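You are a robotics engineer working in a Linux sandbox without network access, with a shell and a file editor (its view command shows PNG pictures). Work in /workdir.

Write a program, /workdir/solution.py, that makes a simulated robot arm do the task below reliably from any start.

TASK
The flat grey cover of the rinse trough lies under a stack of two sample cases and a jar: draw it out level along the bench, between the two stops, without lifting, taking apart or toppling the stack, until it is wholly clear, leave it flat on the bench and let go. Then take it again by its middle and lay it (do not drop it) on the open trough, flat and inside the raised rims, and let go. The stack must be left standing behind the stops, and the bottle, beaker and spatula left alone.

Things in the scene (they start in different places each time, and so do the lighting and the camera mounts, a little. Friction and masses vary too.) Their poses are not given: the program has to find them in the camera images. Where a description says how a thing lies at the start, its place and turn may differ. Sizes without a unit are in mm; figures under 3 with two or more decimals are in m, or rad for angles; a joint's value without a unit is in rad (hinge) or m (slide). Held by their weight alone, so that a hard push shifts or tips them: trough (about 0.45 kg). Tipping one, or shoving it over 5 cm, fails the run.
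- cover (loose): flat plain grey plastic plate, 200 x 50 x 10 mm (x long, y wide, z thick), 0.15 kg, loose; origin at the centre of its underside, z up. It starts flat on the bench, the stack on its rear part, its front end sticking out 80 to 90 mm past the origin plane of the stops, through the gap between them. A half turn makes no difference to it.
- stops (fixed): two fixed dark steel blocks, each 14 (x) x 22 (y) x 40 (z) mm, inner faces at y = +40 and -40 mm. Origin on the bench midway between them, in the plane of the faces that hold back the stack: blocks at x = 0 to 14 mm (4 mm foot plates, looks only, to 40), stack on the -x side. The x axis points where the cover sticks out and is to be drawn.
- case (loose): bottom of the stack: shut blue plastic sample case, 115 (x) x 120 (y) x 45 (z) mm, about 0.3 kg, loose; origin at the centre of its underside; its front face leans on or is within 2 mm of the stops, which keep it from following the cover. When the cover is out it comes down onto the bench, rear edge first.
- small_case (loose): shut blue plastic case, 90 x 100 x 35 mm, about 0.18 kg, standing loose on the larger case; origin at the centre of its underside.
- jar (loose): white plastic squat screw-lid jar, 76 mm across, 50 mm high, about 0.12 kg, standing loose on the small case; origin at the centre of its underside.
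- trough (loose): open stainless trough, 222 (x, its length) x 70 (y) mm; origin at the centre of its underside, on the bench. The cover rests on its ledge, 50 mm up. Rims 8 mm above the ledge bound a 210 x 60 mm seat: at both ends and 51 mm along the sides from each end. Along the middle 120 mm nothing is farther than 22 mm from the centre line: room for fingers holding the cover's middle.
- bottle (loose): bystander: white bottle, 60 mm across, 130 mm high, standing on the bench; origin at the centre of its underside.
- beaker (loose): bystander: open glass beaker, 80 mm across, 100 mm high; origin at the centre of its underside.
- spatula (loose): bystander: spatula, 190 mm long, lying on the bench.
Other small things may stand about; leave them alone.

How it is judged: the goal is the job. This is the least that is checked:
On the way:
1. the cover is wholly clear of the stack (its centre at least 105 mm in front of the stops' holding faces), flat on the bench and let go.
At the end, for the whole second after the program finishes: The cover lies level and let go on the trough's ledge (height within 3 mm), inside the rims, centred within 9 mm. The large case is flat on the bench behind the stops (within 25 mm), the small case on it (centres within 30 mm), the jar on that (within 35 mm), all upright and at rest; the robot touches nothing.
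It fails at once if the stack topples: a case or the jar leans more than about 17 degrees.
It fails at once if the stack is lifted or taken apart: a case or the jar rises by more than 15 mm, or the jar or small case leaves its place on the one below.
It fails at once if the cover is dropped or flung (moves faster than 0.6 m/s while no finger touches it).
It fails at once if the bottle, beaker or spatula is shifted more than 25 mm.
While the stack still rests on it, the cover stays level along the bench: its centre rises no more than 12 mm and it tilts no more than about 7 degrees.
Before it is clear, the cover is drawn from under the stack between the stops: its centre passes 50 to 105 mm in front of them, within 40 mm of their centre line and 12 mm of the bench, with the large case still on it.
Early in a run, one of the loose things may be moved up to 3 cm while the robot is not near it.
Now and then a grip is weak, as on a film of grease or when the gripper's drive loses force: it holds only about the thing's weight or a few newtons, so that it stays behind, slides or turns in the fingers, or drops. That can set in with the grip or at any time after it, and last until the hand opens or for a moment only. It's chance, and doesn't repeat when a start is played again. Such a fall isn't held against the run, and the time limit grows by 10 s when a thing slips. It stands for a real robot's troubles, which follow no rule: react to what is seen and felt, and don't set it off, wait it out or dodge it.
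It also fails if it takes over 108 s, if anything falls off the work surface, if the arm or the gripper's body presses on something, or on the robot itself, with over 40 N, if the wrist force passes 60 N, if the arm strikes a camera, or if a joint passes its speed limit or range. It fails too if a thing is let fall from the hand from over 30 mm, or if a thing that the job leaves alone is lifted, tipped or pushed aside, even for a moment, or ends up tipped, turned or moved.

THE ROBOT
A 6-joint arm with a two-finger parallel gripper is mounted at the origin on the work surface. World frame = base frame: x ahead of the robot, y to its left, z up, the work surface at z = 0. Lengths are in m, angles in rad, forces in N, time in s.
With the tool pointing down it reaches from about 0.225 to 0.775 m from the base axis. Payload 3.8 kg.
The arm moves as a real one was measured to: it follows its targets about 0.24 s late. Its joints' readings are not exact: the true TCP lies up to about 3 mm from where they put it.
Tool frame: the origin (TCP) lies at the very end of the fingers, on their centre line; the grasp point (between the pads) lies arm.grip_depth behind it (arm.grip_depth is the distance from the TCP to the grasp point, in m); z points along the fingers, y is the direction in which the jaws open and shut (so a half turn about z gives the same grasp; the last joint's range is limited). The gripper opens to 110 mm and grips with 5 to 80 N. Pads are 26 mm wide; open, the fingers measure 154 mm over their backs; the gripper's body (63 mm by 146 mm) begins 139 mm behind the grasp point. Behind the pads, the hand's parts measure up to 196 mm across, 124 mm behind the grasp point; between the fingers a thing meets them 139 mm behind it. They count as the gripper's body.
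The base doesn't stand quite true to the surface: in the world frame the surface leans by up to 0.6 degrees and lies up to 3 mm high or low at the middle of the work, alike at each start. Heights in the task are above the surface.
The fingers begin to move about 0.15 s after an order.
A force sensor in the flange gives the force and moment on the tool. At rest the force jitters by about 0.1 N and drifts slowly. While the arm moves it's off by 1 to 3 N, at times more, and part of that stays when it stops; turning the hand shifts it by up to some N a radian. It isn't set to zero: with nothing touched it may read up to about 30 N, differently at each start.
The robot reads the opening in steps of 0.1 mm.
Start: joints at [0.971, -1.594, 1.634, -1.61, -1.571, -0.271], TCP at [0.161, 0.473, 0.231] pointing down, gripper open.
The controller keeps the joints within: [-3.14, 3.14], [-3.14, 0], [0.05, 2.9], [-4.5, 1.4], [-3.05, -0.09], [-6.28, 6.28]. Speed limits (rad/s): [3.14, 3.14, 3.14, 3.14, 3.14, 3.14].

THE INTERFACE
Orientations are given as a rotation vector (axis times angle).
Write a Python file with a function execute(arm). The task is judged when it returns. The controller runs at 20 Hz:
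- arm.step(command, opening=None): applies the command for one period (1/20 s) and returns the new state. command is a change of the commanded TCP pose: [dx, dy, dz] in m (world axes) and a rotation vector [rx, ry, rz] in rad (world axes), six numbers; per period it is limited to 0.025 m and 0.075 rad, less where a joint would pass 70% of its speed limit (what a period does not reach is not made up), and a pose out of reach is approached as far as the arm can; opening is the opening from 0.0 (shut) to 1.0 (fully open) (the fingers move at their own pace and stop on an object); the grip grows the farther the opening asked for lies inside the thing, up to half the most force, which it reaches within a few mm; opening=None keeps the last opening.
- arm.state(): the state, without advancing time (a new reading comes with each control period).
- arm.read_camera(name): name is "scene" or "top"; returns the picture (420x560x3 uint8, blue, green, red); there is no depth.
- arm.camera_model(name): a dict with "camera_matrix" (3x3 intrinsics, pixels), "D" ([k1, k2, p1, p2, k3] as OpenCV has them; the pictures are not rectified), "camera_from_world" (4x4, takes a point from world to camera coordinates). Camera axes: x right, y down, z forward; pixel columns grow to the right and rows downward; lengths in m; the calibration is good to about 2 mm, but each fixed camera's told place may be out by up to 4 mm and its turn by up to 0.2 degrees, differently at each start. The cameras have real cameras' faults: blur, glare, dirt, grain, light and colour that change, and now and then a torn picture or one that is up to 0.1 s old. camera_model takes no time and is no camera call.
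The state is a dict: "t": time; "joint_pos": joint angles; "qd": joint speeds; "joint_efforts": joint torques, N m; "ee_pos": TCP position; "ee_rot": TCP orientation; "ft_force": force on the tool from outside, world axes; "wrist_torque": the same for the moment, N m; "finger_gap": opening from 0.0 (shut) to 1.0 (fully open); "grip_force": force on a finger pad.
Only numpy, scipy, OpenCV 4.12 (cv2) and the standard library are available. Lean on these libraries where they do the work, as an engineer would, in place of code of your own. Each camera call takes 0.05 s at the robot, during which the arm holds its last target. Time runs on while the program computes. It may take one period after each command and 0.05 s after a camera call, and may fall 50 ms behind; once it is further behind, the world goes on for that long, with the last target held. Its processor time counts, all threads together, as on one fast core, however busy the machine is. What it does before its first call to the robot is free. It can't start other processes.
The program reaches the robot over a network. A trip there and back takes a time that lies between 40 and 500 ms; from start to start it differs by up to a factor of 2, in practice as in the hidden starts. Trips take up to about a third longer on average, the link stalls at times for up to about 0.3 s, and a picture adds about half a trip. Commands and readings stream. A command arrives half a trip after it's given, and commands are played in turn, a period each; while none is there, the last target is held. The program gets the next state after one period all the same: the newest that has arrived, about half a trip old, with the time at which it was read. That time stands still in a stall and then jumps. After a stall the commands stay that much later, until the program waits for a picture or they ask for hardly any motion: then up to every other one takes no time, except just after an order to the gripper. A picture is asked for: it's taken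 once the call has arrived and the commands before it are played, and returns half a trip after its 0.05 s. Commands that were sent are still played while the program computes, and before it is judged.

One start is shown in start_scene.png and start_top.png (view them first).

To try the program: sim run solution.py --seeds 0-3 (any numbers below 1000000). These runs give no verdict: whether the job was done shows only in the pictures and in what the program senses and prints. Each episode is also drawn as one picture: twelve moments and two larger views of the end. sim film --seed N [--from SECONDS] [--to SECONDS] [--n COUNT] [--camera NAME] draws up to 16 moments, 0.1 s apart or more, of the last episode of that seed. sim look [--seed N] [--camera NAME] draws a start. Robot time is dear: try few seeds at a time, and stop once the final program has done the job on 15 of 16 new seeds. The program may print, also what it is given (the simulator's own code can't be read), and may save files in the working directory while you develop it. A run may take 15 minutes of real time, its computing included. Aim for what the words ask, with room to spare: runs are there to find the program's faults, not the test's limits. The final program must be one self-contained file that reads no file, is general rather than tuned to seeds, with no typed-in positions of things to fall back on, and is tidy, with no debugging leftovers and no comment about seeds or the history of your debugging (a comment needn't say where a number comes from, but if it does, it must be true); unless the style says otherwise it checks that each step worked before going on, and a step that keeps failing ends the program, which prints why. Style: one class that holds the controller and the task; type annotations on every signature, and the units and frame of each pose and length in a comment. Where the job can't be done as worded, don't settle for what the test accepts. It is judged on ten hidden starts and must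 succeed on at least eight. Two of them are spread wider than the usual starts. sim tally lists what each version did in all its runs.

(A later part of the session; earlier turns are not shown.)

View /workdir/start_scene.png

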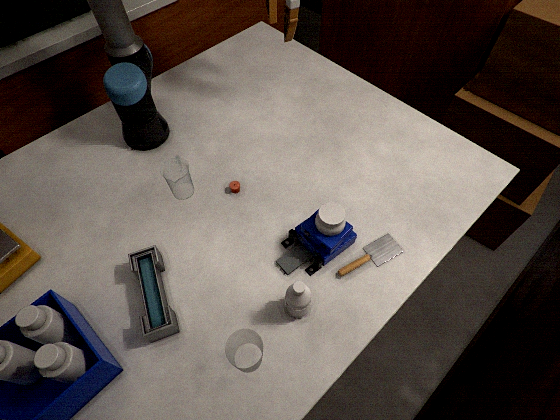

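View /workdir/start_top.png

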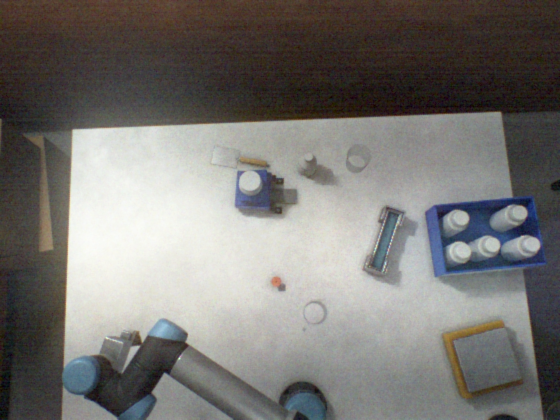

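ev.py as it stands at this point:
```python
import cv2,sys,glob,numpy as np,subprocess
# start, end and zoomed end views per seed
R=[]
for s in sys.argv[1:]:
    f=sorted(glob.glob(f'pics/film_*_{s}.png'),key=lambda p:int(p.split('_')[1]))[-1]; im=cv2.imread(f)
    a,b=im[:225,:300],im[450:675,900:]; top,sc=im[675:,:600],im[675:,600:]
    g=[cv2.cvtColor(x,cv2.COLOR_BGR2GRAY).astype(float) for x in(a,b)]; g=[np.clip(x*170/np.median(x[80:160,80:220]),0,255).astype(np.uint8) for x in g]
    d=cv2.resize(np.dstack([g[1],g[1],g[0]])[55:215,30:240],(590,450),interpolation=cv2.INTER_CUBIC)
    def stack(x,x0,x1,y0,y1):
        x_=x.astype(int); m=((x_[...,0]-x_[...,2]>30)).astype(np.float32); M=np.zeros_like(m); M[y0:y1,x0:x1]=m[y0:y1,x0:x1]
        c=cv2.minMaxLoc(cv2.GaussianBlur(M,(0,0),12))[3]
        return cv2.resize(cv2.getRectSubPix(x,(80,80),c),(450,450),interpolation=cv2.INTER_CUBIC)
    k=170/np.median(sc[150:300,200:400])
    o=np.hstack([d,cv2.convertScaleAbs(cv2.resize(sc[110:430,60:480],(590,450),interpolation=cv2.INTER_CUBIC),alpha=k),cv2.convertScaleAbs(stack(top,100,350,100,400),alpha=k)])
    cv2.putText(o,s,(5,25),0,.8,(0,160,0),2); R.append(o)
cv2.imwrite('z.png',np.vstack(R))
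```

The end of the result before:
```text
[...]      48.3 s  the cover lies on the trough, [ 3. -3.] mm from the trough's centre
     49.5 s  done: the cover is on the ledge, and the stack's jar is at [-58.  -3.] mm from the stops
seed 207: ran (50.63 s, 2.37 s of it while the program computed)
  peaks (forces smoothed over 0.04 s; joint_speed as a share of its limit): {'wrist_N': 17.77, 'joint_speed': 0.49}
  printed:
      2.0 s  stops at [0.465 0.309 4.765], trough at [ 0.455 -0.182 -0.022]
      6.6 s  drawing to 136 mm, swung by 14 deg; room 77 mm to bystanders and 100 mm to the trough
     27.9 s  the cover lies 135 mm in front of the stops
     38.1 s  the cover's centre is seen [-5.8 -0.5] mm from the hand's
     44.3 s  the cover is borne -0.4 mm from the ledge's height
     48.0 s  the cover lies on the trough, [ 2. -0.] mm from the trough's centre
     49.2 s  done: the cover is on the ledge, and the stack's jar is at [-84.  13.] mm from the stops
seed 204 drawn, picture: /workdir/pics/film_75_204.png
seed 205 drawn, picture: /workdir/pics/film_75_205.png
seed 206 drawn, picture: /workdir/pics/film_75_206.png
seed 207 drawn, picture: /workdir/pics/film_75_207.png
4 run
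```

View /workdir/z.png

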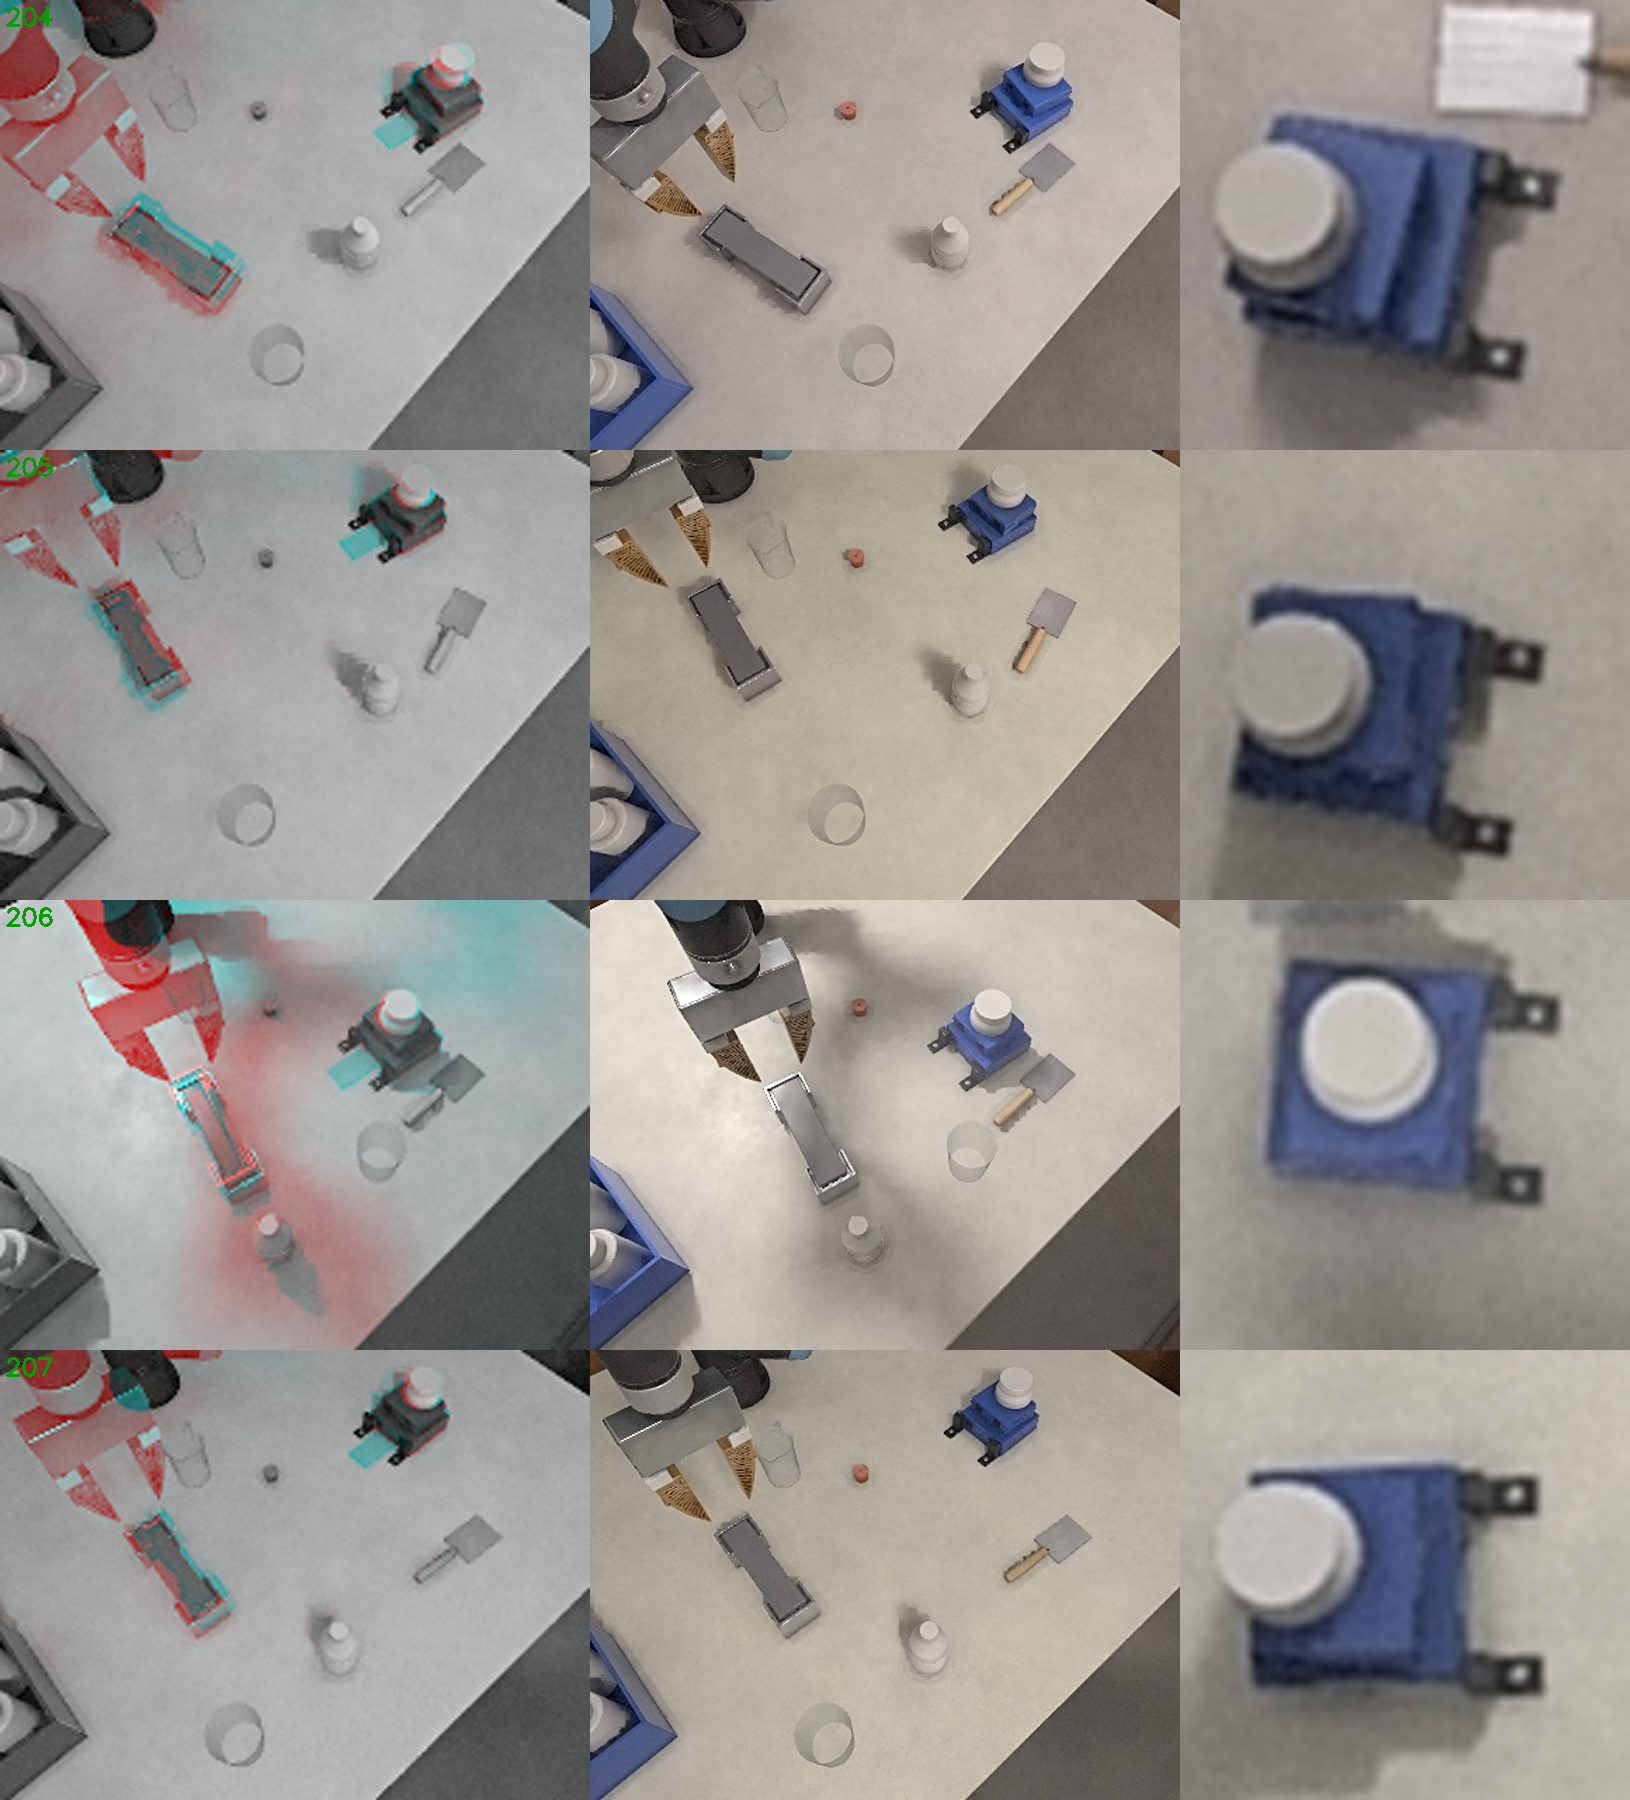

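```bash
cd /workdir && sim run solution.py --seeds 208-211 2>&1 | grep -v drawn,; python3 ev.py 208 209 210 211
```

View /workdir/z.png

```text
seed 208: ran (51.83 s, 3.26 s of it while the program computed)
  peaks (forces smoothed over 0.04 s; joint_speed as a share of its limit): {'wrist_N': 15.62, 'joint_speed': 0.27}
  printed:
      2.0 s  stops at [0.532 0.325 4.725], trough at [ 0.427 -0.321  0.406]
      7.1 s  drawing to 136 mm, swung by 14 deg; room 100 mm to bystanders and 100 mm to the trough
     28.2 s  the cover lies 136 mm in front of the stops
     39.5 s  the cover's centre is seen [1.2 0. ] mm from the hand's
     45.6 s  the cover is borne -0.4 mm from the ledge's height
     49.1 s  the cover lies on the trough, [1. 2.] mm from the trough's centre
     50.4 s  done: the cover is on the ledge, and the stack's jar is at [-73. -18.] mm from the stops
seed 209: ran (50.2 s, 3.27 s of it while the program computed)
  peaks (forces smoothed over 0.04 s; joint_speed as a share of its limit): {'wrist_N': 16.91, 'joint_speed': 0.28}
  printed:
      1.9 s  stops at [0.589 0.098 4.448], trough at [ 0.537 -0.235  0.176]
      7.7 s  drawing to 136 mm, swung by -14 deg; room 91 mm to bystanders and 71 mm to the trough
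     28.5 s  the cover lies 136 mm in front of the stops
     38.2 s  the cover's centre is seen [-0.3  2. ] mm from the hand's
     44.0 s  the cover is borne +1.2 mm from the ledge's height
     47.5 s  the cover lies on the trough, [ 2. -1.] mm from the trough's centre
     48.8 s  done: the cover is on the ledge, and the stack's jar is at [-95. -13.] mm from the stops
seed 210: ran (63.08 s, 3.92 s of it while the program computed)
  peaks (forces smoothed over 0.04 s; joint_speed as a share of its limit): {'wrist_N': 17.23, 'joint_speed': 0.33}
  printed:
      2.1 s  stops at [0.483 0.168 4.783], trough at [ 0.572 -0.278  0.303]
      7.5 s  drawing to 136 mm, swung by 14 deg; room 39 mm to bystanders and 100 mm to the trough
     15.2 s  the cover slipped
     19.2 s  the cover lies -21 mm in front of the stops
     19.2 s  drawing to 136 mm, swung by 14 deg; room 47 mm to bystanders and 100 mm to the trough
     40.0 s  the cover lies 135 mm in front of the stops
     50.5 s  the cover's centre is seen [1.7 3.4] mm from the hand's
     56.7 s  the cover is borne +0.3 mm from the ledge's height
     60.2 s  the cover lies on the trough, [1. 1.] mm from the trough's centre
     61.7 s  done: the cover is on the ledge, and the stack's jar is at [-58.   6.] mm from the stops
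seed 211: ran (62.85 s, 3.12 s of it while the program computed)
  peaks (forces smoothed over 0.04 s; joint_speed as a share of its limit): {'wrist_N': 15.83, 'joint_speed': 0.35}
  printed:
      2.0 s  stops at [0.531 0.288 4.772], trough at [ 0.367 -0.298  2.93 ]
      7.0 s  drawing to 136 mm, swung by 14 deg; room 100 mm to bystanders and 100 mm to the trough
     15.1 s  the cover slipped
     19.3 s  the cover lies -16 mm in front of the stops
     19.3 s  drawing to 136 mm, swung by 14 deg; room 100 mm to bystanders and 100 mm to the trough
     39.9 s  the cover lies 135 mm in front of the stops
     50.5 s  the cover's centre is seen [-10.4  -4.2] mm from the hand's
     56.6 s  the cover is borne -0.9 mm from the ledge's height
     60.2 s  the cover lies on the trough, [ 2. -1.] mm from the trough's centre
     61.5 s  done: the cover is on the ledge, and the stack's jar is at [-69.  10.] mm from the stops
4 run
```

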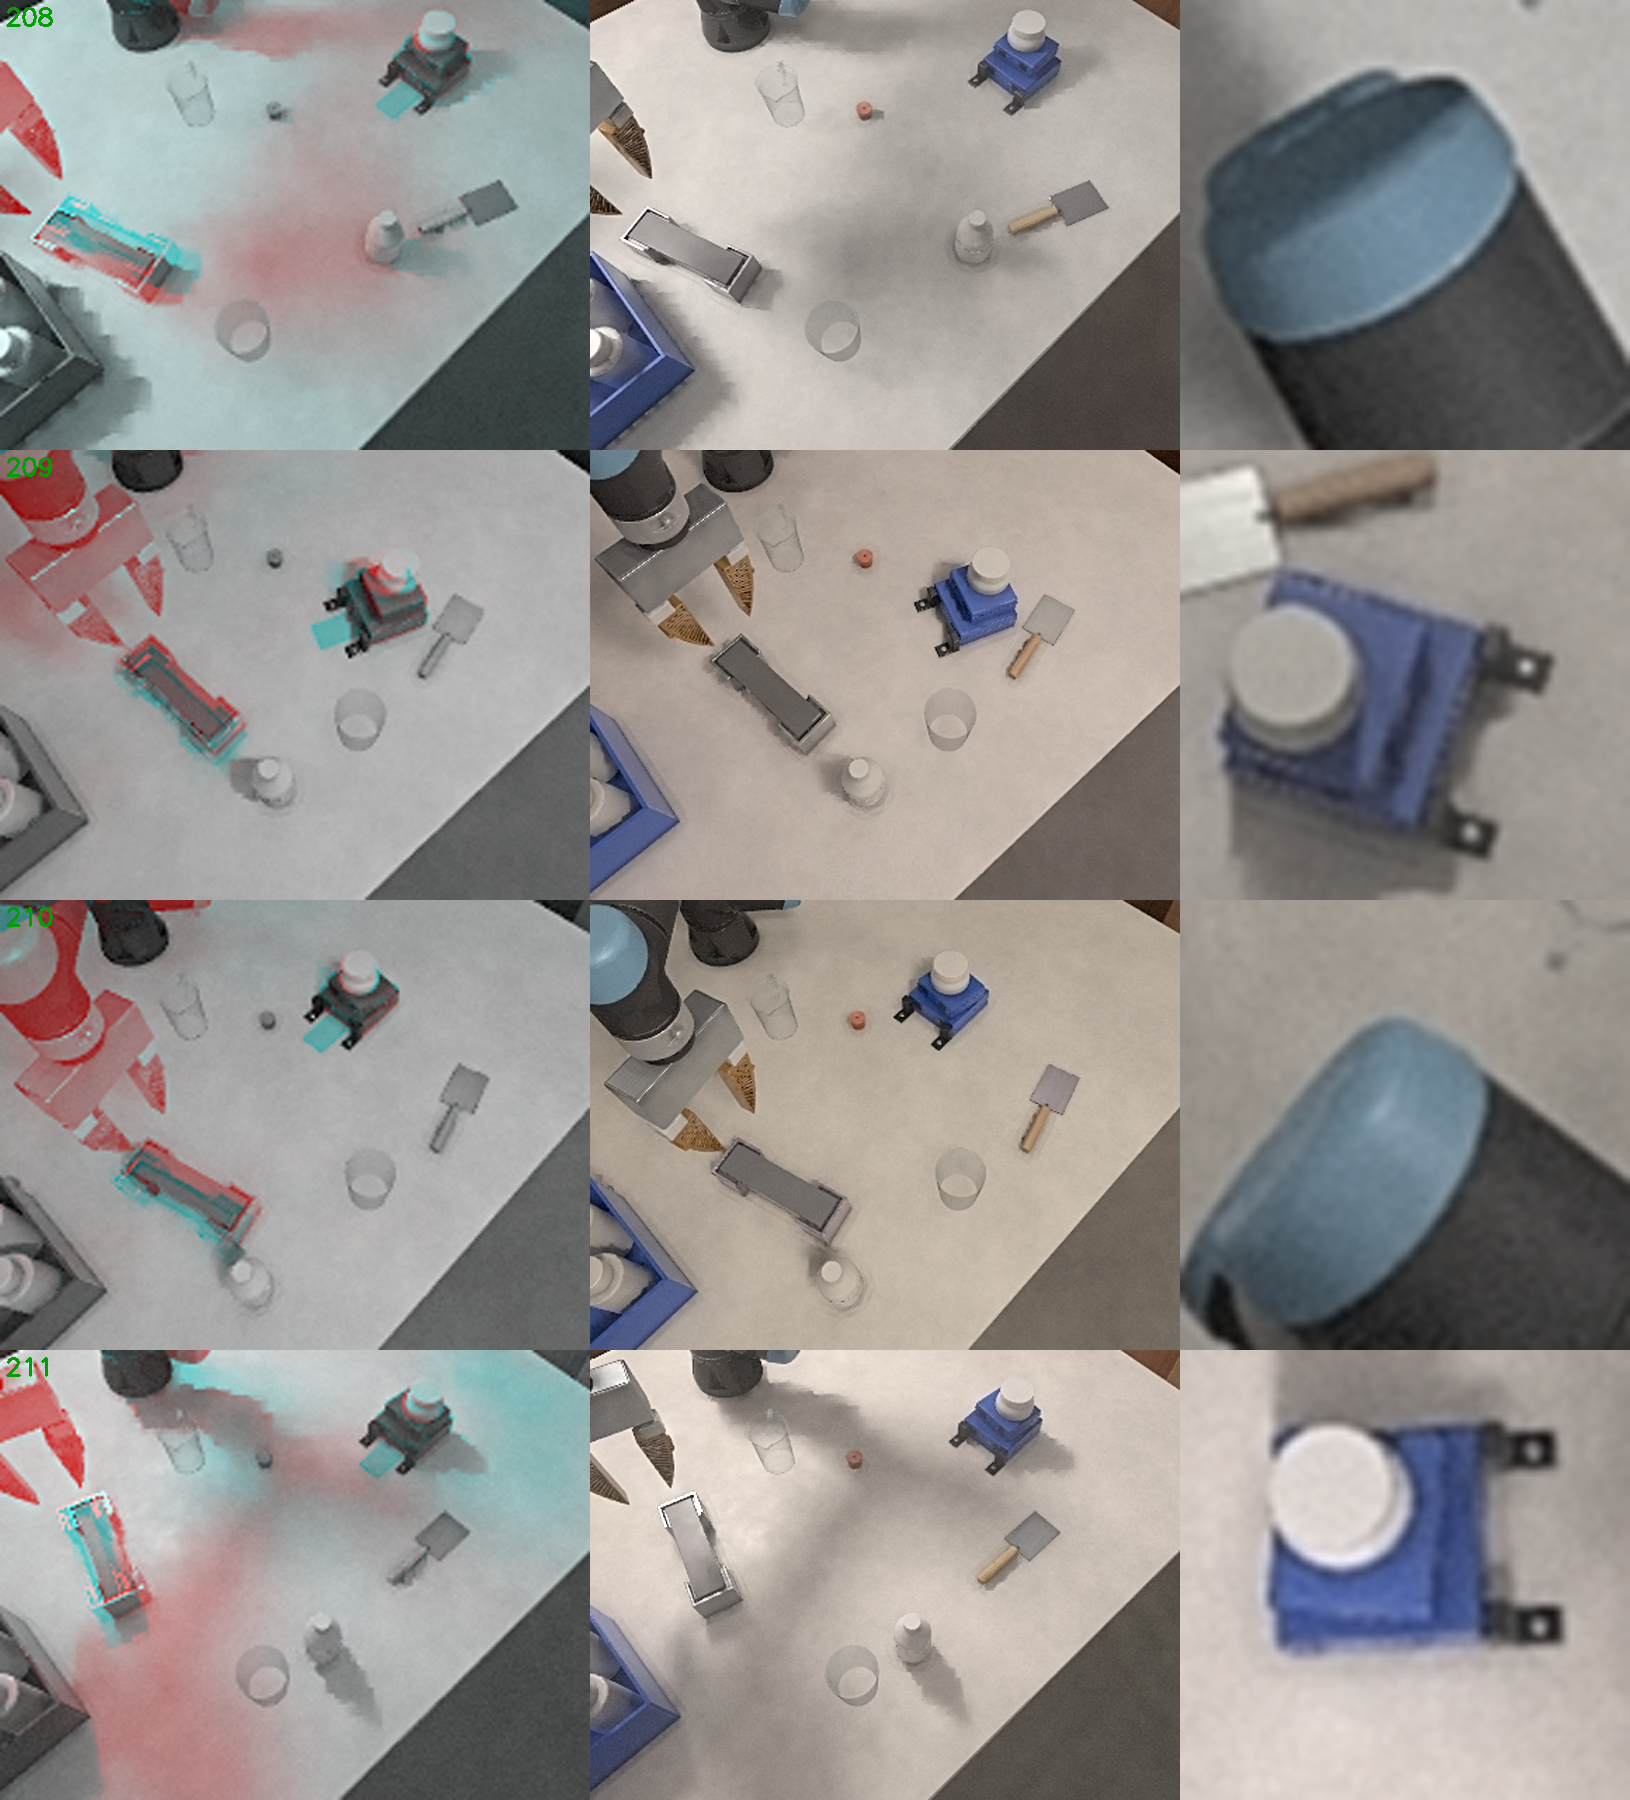

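```bash
cd /workdir && cat > short2.py <<'E'

def HOOK(task):
    def back(spot): raise RuntimeError('short')
    task.stand_back=back
E
cat solution.py short2.py tail.py > dev.py; sim run dev.py --seeds 210 2>&1 | grep -v drawn,;  sim run solution.py --seeds 212-215 2>&1 | grep -v drawn,; sed -i 's/x_\[...,0\]-x_\[...,2\]>30/x_[...,0]-x_[...,1]>25/' ev.py; python3 ev.py 212 213 214 215
```

View /workdir/z.png

```text
seed 210: ran (25.29 s, 1.51 s of it while the program computed)
  peaks (forces smoothed over 0.04 s; joint_speed as a share of its limit): {'wrist_N': 17.01, 'joint_speed': 0.33}
  printed:
      2.1 s  stops at [0.483 0.168 4.783], trough at [ 0.572 -0.278  0.303]
      7.0 s  drawing to 136 mm, swung by 14 deg; room 39 mm to bystanders and 100 mm to the trough
     23.8 s  giving up: short
    /workdir/logs/1799226054.15.pkl bench 0.0007419825898304319
1 run
seed 212: ran (56.43 s, 2.48 s of it while the program computed)
  peaks (forces smoothed over 0.04 s; joint_speed as a share of its limit): {'wrist_N': 14.34, 'joint_speed': 0.46}
  printed:
      2.7 s  stops at [0.626 0.232 4.877], trough at [ 0.461 -0.251  2.895]
      8.5 s  drawing to 136 mm, swung by -14 deg; room 45 mm to bystanders and 100 mm to the trough
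     14.8 s  the grip feels weak (9 N)
     31.6 s  the cover lies 141 mm in front of the stops
     42.8 s  the cover's centre is seen [-10.6  -1.7] mm from the hand's
     49.2 s  the cover is borne +1.1 mm from the ledge's height
     53.4 s  the cover lies on the trough, [-1. -1.] mm from the trough's centre
     55.0 s  done: the cover is on the ledge, and the stack's jar is at [-77.  15.] mm from the stops
seed 213: ran (54.78 s, 2.32 s of it while the program computed)
  peaks (forces smoothed over 0.04 s; joint_speed as a share of its limit): {'wrist_N': 23.74, 'joint_speed': 0.26}
  printed:
      2.6 s  stops at [0.636 0.111 4.651], trough at [ 0.405 -0.147  0.382]
      8.7 s  drawing to 136 mm, swung by -14 deg; room 59 mm to bystanders and 16 mm to the trough
     30.1 s  the cover lies 136 mm in front of the stops
     41.0 s  the cover's centre is seen [-1.   0.5] mm from the hand's
     47.6 s  the cover is borne -1.0 mm from the ledge's height
     51.7 s  the cover lies on the trough, [4. 0.] mm from the trough's centre
     53.3 s  done: the cover is on the ledge, and the stack's jar is at [-90. -14.] mm from the stops
seed 214: ran (53.83 s, 2.31 s of it while the program computed)
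  peaks (forces smoothed over 0.04 s; joint_speed as a share of its limit): {'wrist_N': 18.71, 'joint_speed': 0.45}
  printed:
      2.6 s  stops at [0.488 0.205 4.934], trough at [ 0.541 -0.23  -0.013]
      7.9 s  drawing to 136 mm, swung by 14 deg; room 69 mm to bystanders and 100 mm to the trough
     29.7 s  the cover lies 135 mm in front of the stops
     40.2 s  the cover's centre is seen [-4.  -1.9] mm from the hand's
     46.7 s  the cover is borne +0.3 mm from the ledge's height
     50.8 s  the cover lies on the trough, [ 2. -0.] mm from the trough's centre
     52.4 s  done: the cover is on the ledge, and the stack's jar is at [-77.  -2.] mm from the stops
seed 215: ran (57.33 s, 2.22 s of it while the program computed)
  peaks (forces smoothed over 0.04 s; joint_speed as a share of its limit): {'wrist_N': 14.21, 'joint_speed': 0.45}
  printed:
      3.0 s  stops at [0.664 0.2   4.92 ], trough at [ 0.551 -0.247  2.78 ]
      9.2 s  drawing to 128 mm, swung by -14 deg; room 17 mm to bystanders and 100 mm to the trough
     31.4 s  the cover lies 130 mm in front of the stops
     43.0 s  the cover's centre is seen [-3.   1.8] mm from the hand's
     49.6 s  the cover is borne +0.4 mm from the ledge's height
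     54.1 s  the cover lies on the trough, [ 1. -1.] mm from the trough's centre
     55.9 s  done: the cover is on the ledge, and the stack's jar is at [-66. -11.] mm from the stops
4 run
```

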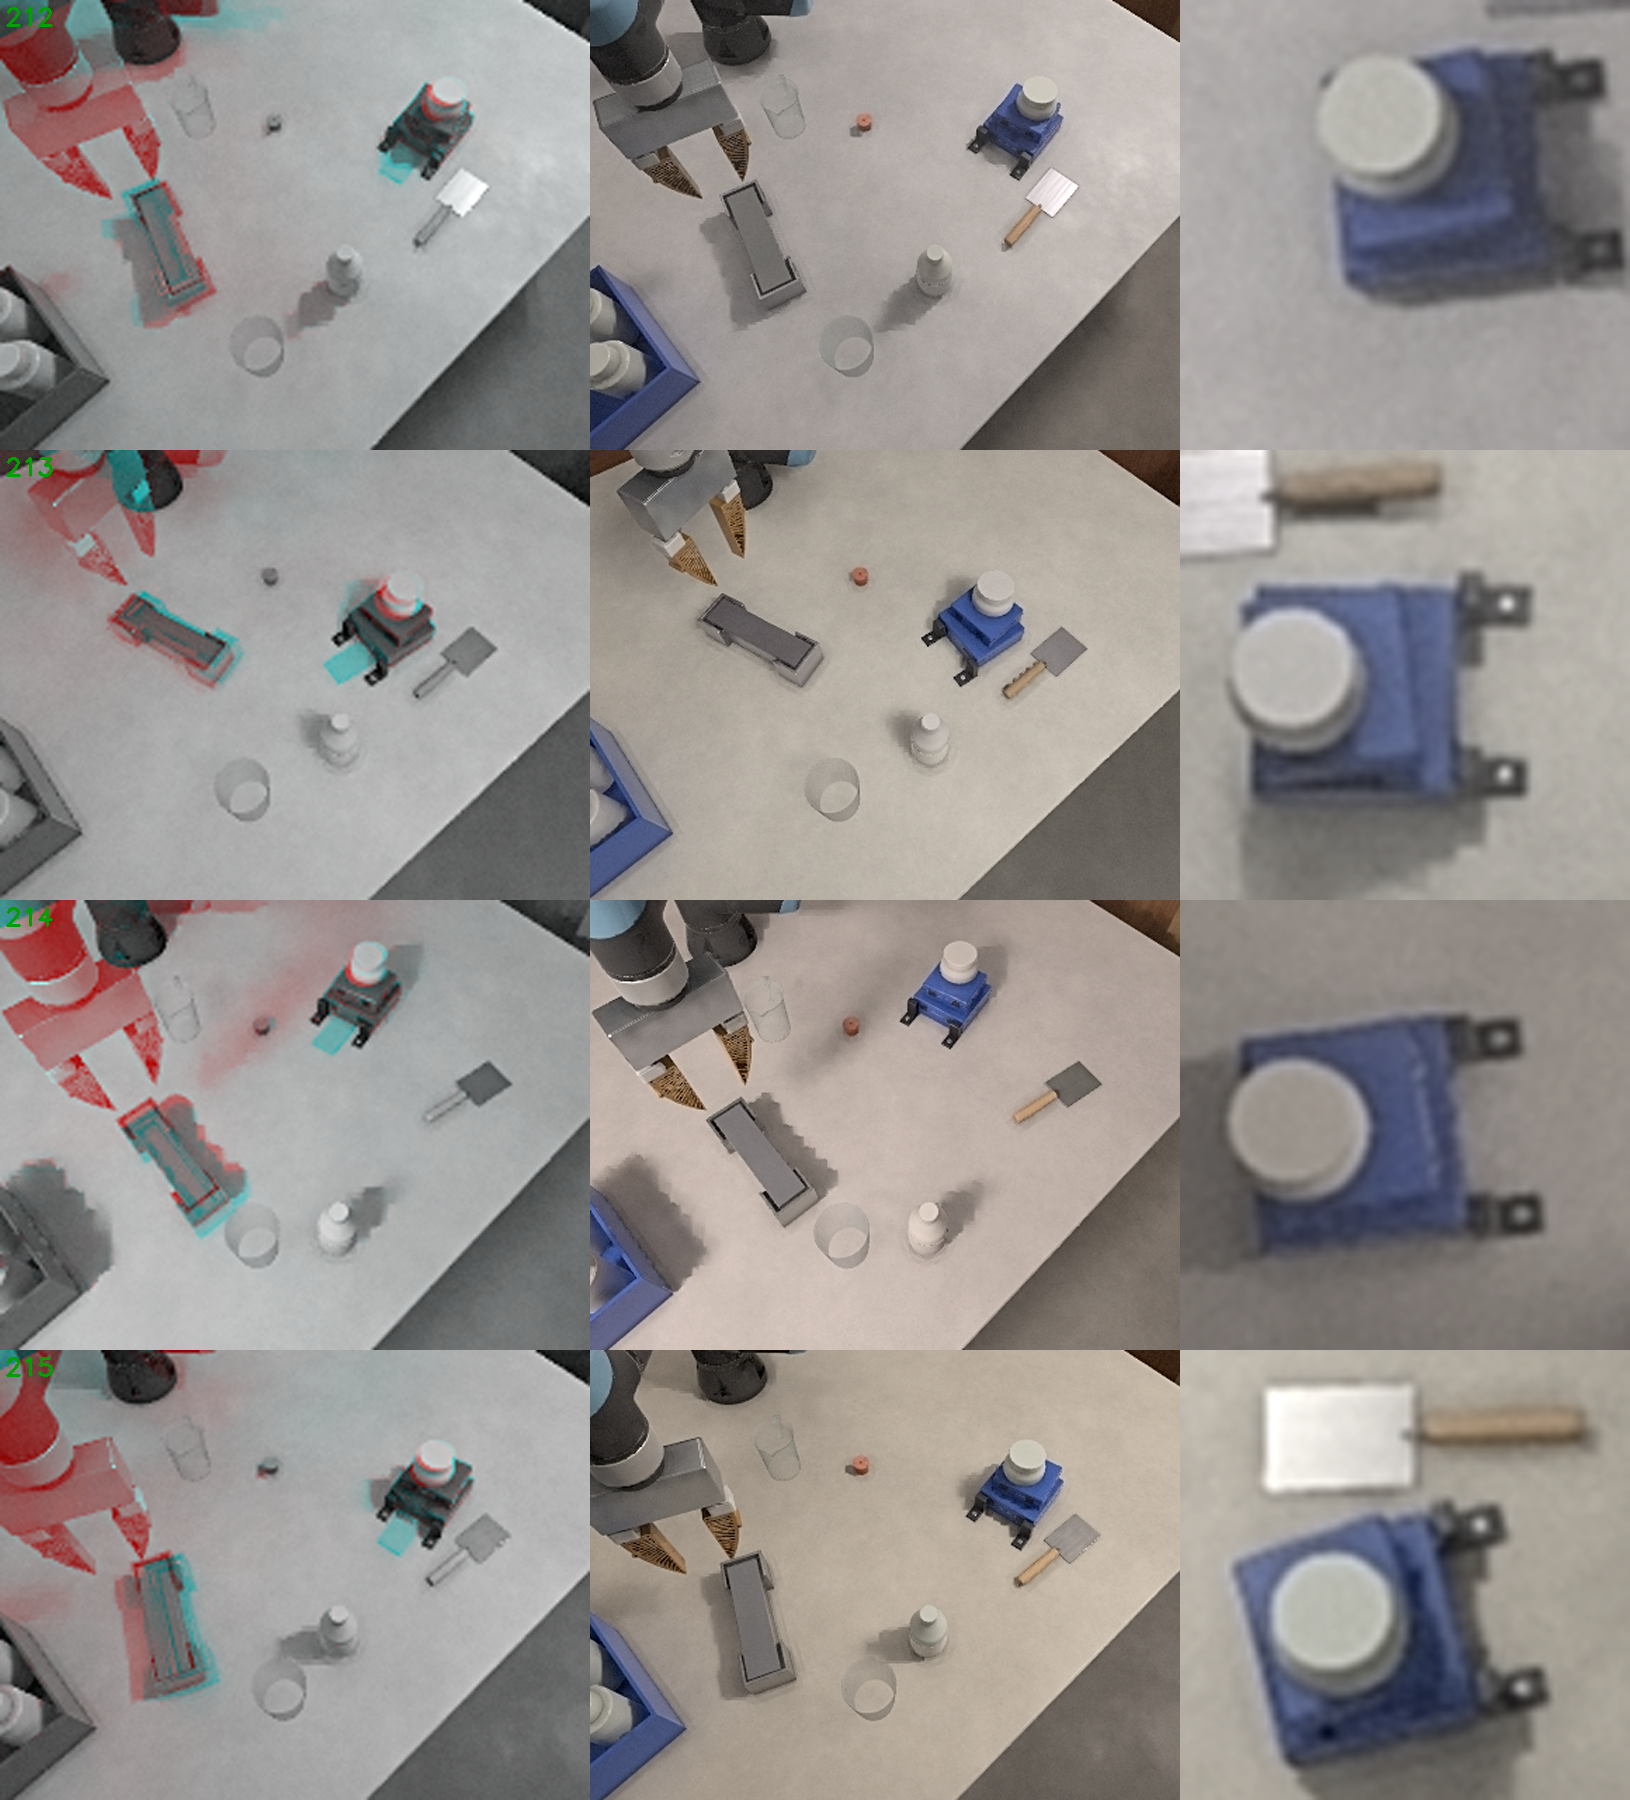

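```bash
cd /workdir && sim run solution.py --seeds 216-219 2>&1 | grep -v drawn,; python3 ev.py 216 217 218 219
```

View /workdir/z.png

```text
seed 216: ran (55.66 s, 2.62 s of it while the program computed)
  peaks (forces smoothed over 0.04 s; joint_speed as a share of its limit): {'wrist_N': 14.26, 'joint_speed': 0.28}
  printed:
      2.4 s  stops at [0.619 0.184 4.776], trough at [ 0.565 -0.36   0.168]
      7.9 s  drawing to 136 mm, swung by -14 deg; room 95 mm to bystanders and 100 mm to the trough
     29.0 s  the cover lies 135 mm in front of the stops
     41.3 s  the cover's centre is seen [-8.   5.3] mm from the hand's
     48.6 s  the cover is borne +1.1 mm from the ledge's height
     52.6 s  the cover lies on the trough, [0. 0.] mm from the trough's centre
     54.2 s  done: the cover is on the ledge, and the stack's jar is at [-82.  -4.] mm from the stops
seed 217: ran (58.89 s, 2.33 s of it while the program computed)
  peaks (forces smoothed over 0.04 s; joint_speed as a share of its limit): {'wrist_N': 19.91, 'joint_speed': 0.26}
  printed:
      3.2 s  stops at [0.593 0.337 4.793], trough at [ 0.482 -0.239 -0.003]
      8.9 s  drawing to 136 mm, swung by -14 deg; room 100 mm to bystanders and 100 mm to the trough
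     32.1 s  the cover lies 136 mm in front of the stops
     44.1 s  the cover's centre is seen [ 3.2 -3.5] mm from the hand's
     51.0 s  the cover is borne +1.4 mm from the ledge's height
     55.5 s  the cover lies on the trough, [-0. -2.] mm from the trough's centre
     57.4 s  done: the cover is on the ledge, and the stack's jar is at [-55.  -3.] mm from the stops
seed 218: ran (50.49 s, 2.98 s of it while the program computed)
  peaks (forces smoothed over 0.04 s; joint_speed as a share of its limit): {'wrist_N': 18.62, 'joint_speed': 0.31}
  printed:
      1.9 s  stops at [0.566 0.183 4.807], trough at [ 0.493 -0.127  0.406]
      7.4 s  drawing to 136 mm, swung by 14 deg; room 44 mm to bystanders and 35 mm to the trough
     28.1 s  the cover lies 135 mm in front of the stops
     38.3 s  the cover's centre is seen [-1.7 -0.8] mm from the hand's
     44.3 s  the cover is borne -0.3 mm from the ledge's height
     47.9 s  the cover lies on the trough, [ 1. -1.] mm from the trough's centre
     49.1 s  done: the cover is on the ledge, and the stack's jar is at [-93.  12.] mm from the stops
seed 219: ran (53.37 s, 3.41 s of it while the program computed)
  peaks (forces smoothed over 0.04 s; joint_speed as a share of its limit): {'wrist_N': 16.59, 'joint_speed': 0.35}
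  printed:
      2.3 s  stops at [0.542 0.081 4.997], trough at [ 0.65  -0.171  0.126]
      8.6 s  drawing to 128 mm, swung by -12 deg; room 74 mm to bystanders and 13 mm to the trough
     29.5 s  the cover lies 128 mm in front of the stops
     40.5 s  the cover's centre is seen [3.4 0.6] mm from the hand's
     46.6 s  the cover is borne +0.9 mm from the ledge's height
     50.5 s  the cover lies on the trough, [-0. -4.] mm from the trough's centre
     51.9 s  done: the cover is on the ledge, and the stack's jar is at [-78.  -4.] mm from the stops
4 run
```

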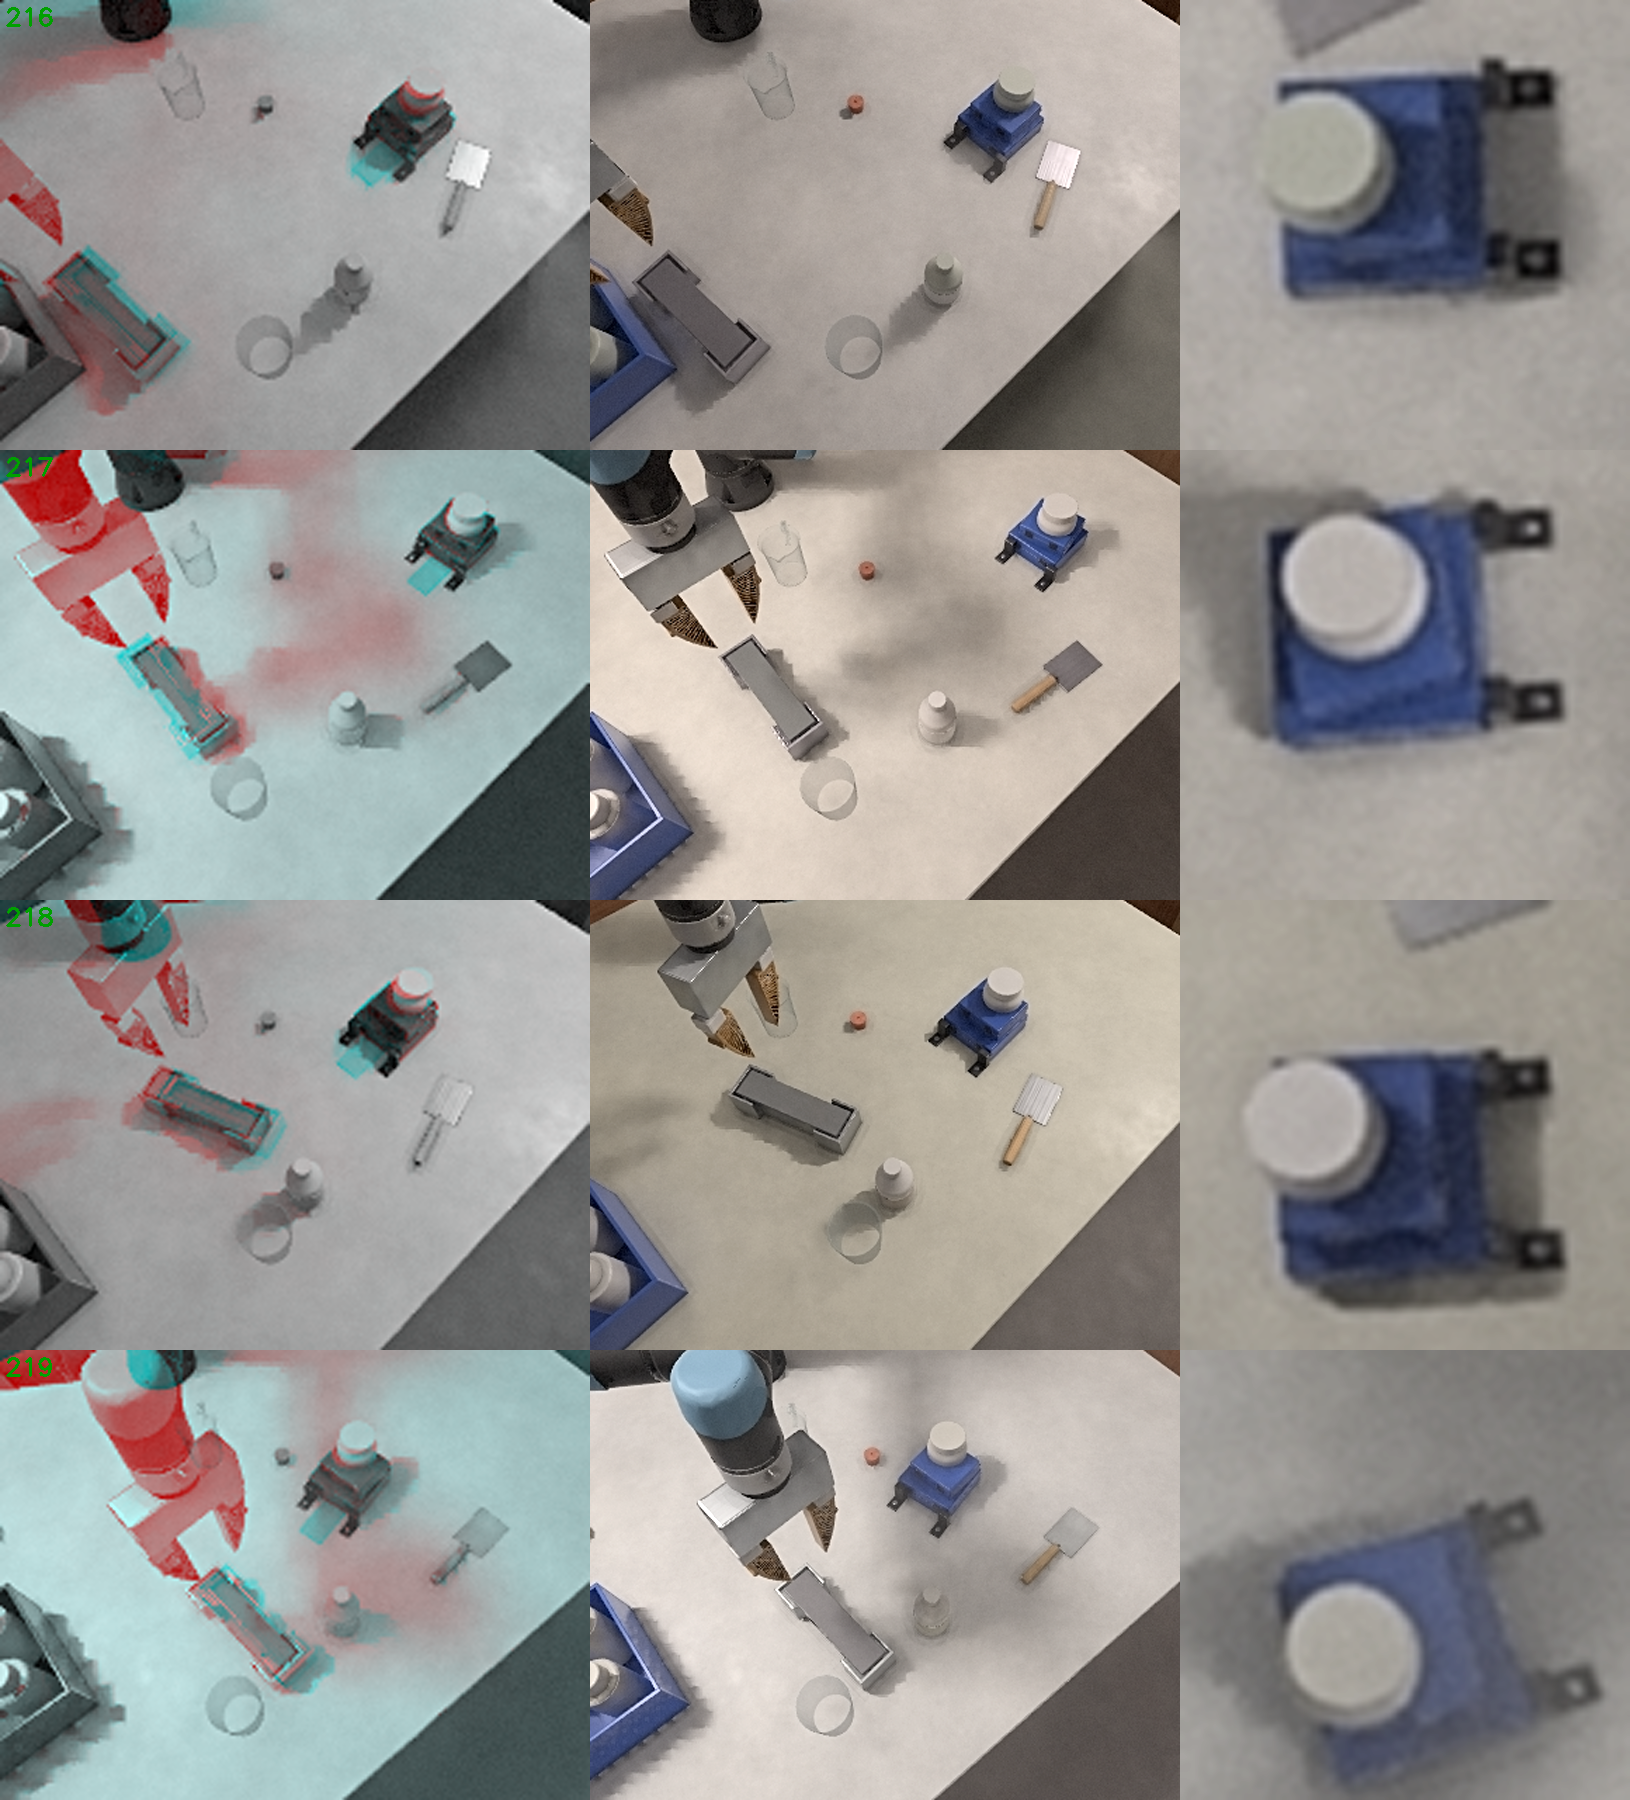

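```bash
cd /workdir && sim tally | tail -25; grep -niE 'seed|debug|todo|open\(|pickle' solution.py; wc -l solution.py; python3 -c "import ast;ast.parse(open('solution.py').read())"
```

```text
versions 1-7: 45 runs
version 8, dev.py: 4 runs, on seeds 5-8; peak wrist force 23 N, highest fall 47 mm, largest shift of a thing to be left alone 0 mm
version 9, dev.py: 2 runs, on seeds 6-7; peak wrist force 17 N, highest fall 53 mm, largest shift of a thing to be left alone 0 mm
version 10, dev.py: 4 runs, on seeds 112,121,124,148; peak wrist force 24 N, highest fall 1 mm, largest shift of a thing to be left alone 7 mm
version 11, dev.py: 3 runs, on seeds 121,124,139; peak wrist force 19 N, highest fall 1 mm, largest shift of a thing to be left alone 0 mm
version 12, dev.py: 2 runs, on seeds 139,148; peak wrist force 19 N, highest fall 1 mm, largest shift of a thing to be left alone 0 mm
version 13, dev.py: 1 runs, on seeds 5; peak wrist force 21 N, highest fall 1 mm, largest shift of a thing to be left alone 0 mm
version 14, solution.py: 4 runs, on seeds 200-203; peak wrist force 24 N, highest fall 1 mm, largest shift of a thing to be left alone 0 mm
version 15, dev.py: 3 runs, on seeds 148,200-201; peak wrist force 18 N, highest fall 1 mm, largest shift of a thing to be left alone 0 mm
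version 16, dev.py: 2 runs, on seeds 200-201; peak wrist force 17 N, highest fall 1 mm, largest shift of a thing to be left alone 0 mm
version 17, dev2.py: 1 runs, on seeds 201; peak wrist force 16 N, highest fall 1 mm, largest shift of a thing to be left alone 0 mm
version 18, solution.py as it stands: 16 runs, on seeds 204-219; peak wrist force 24 N, highest fall 1 mm, largest shift of a thing to be left alone 0 mm
version 19, dev.py: 1 runs, on seeds 210; peak wrist force 17 N, highest fall 1 mm, largest shift of a thing to be left alone 0 mm
1016 solution.py
```

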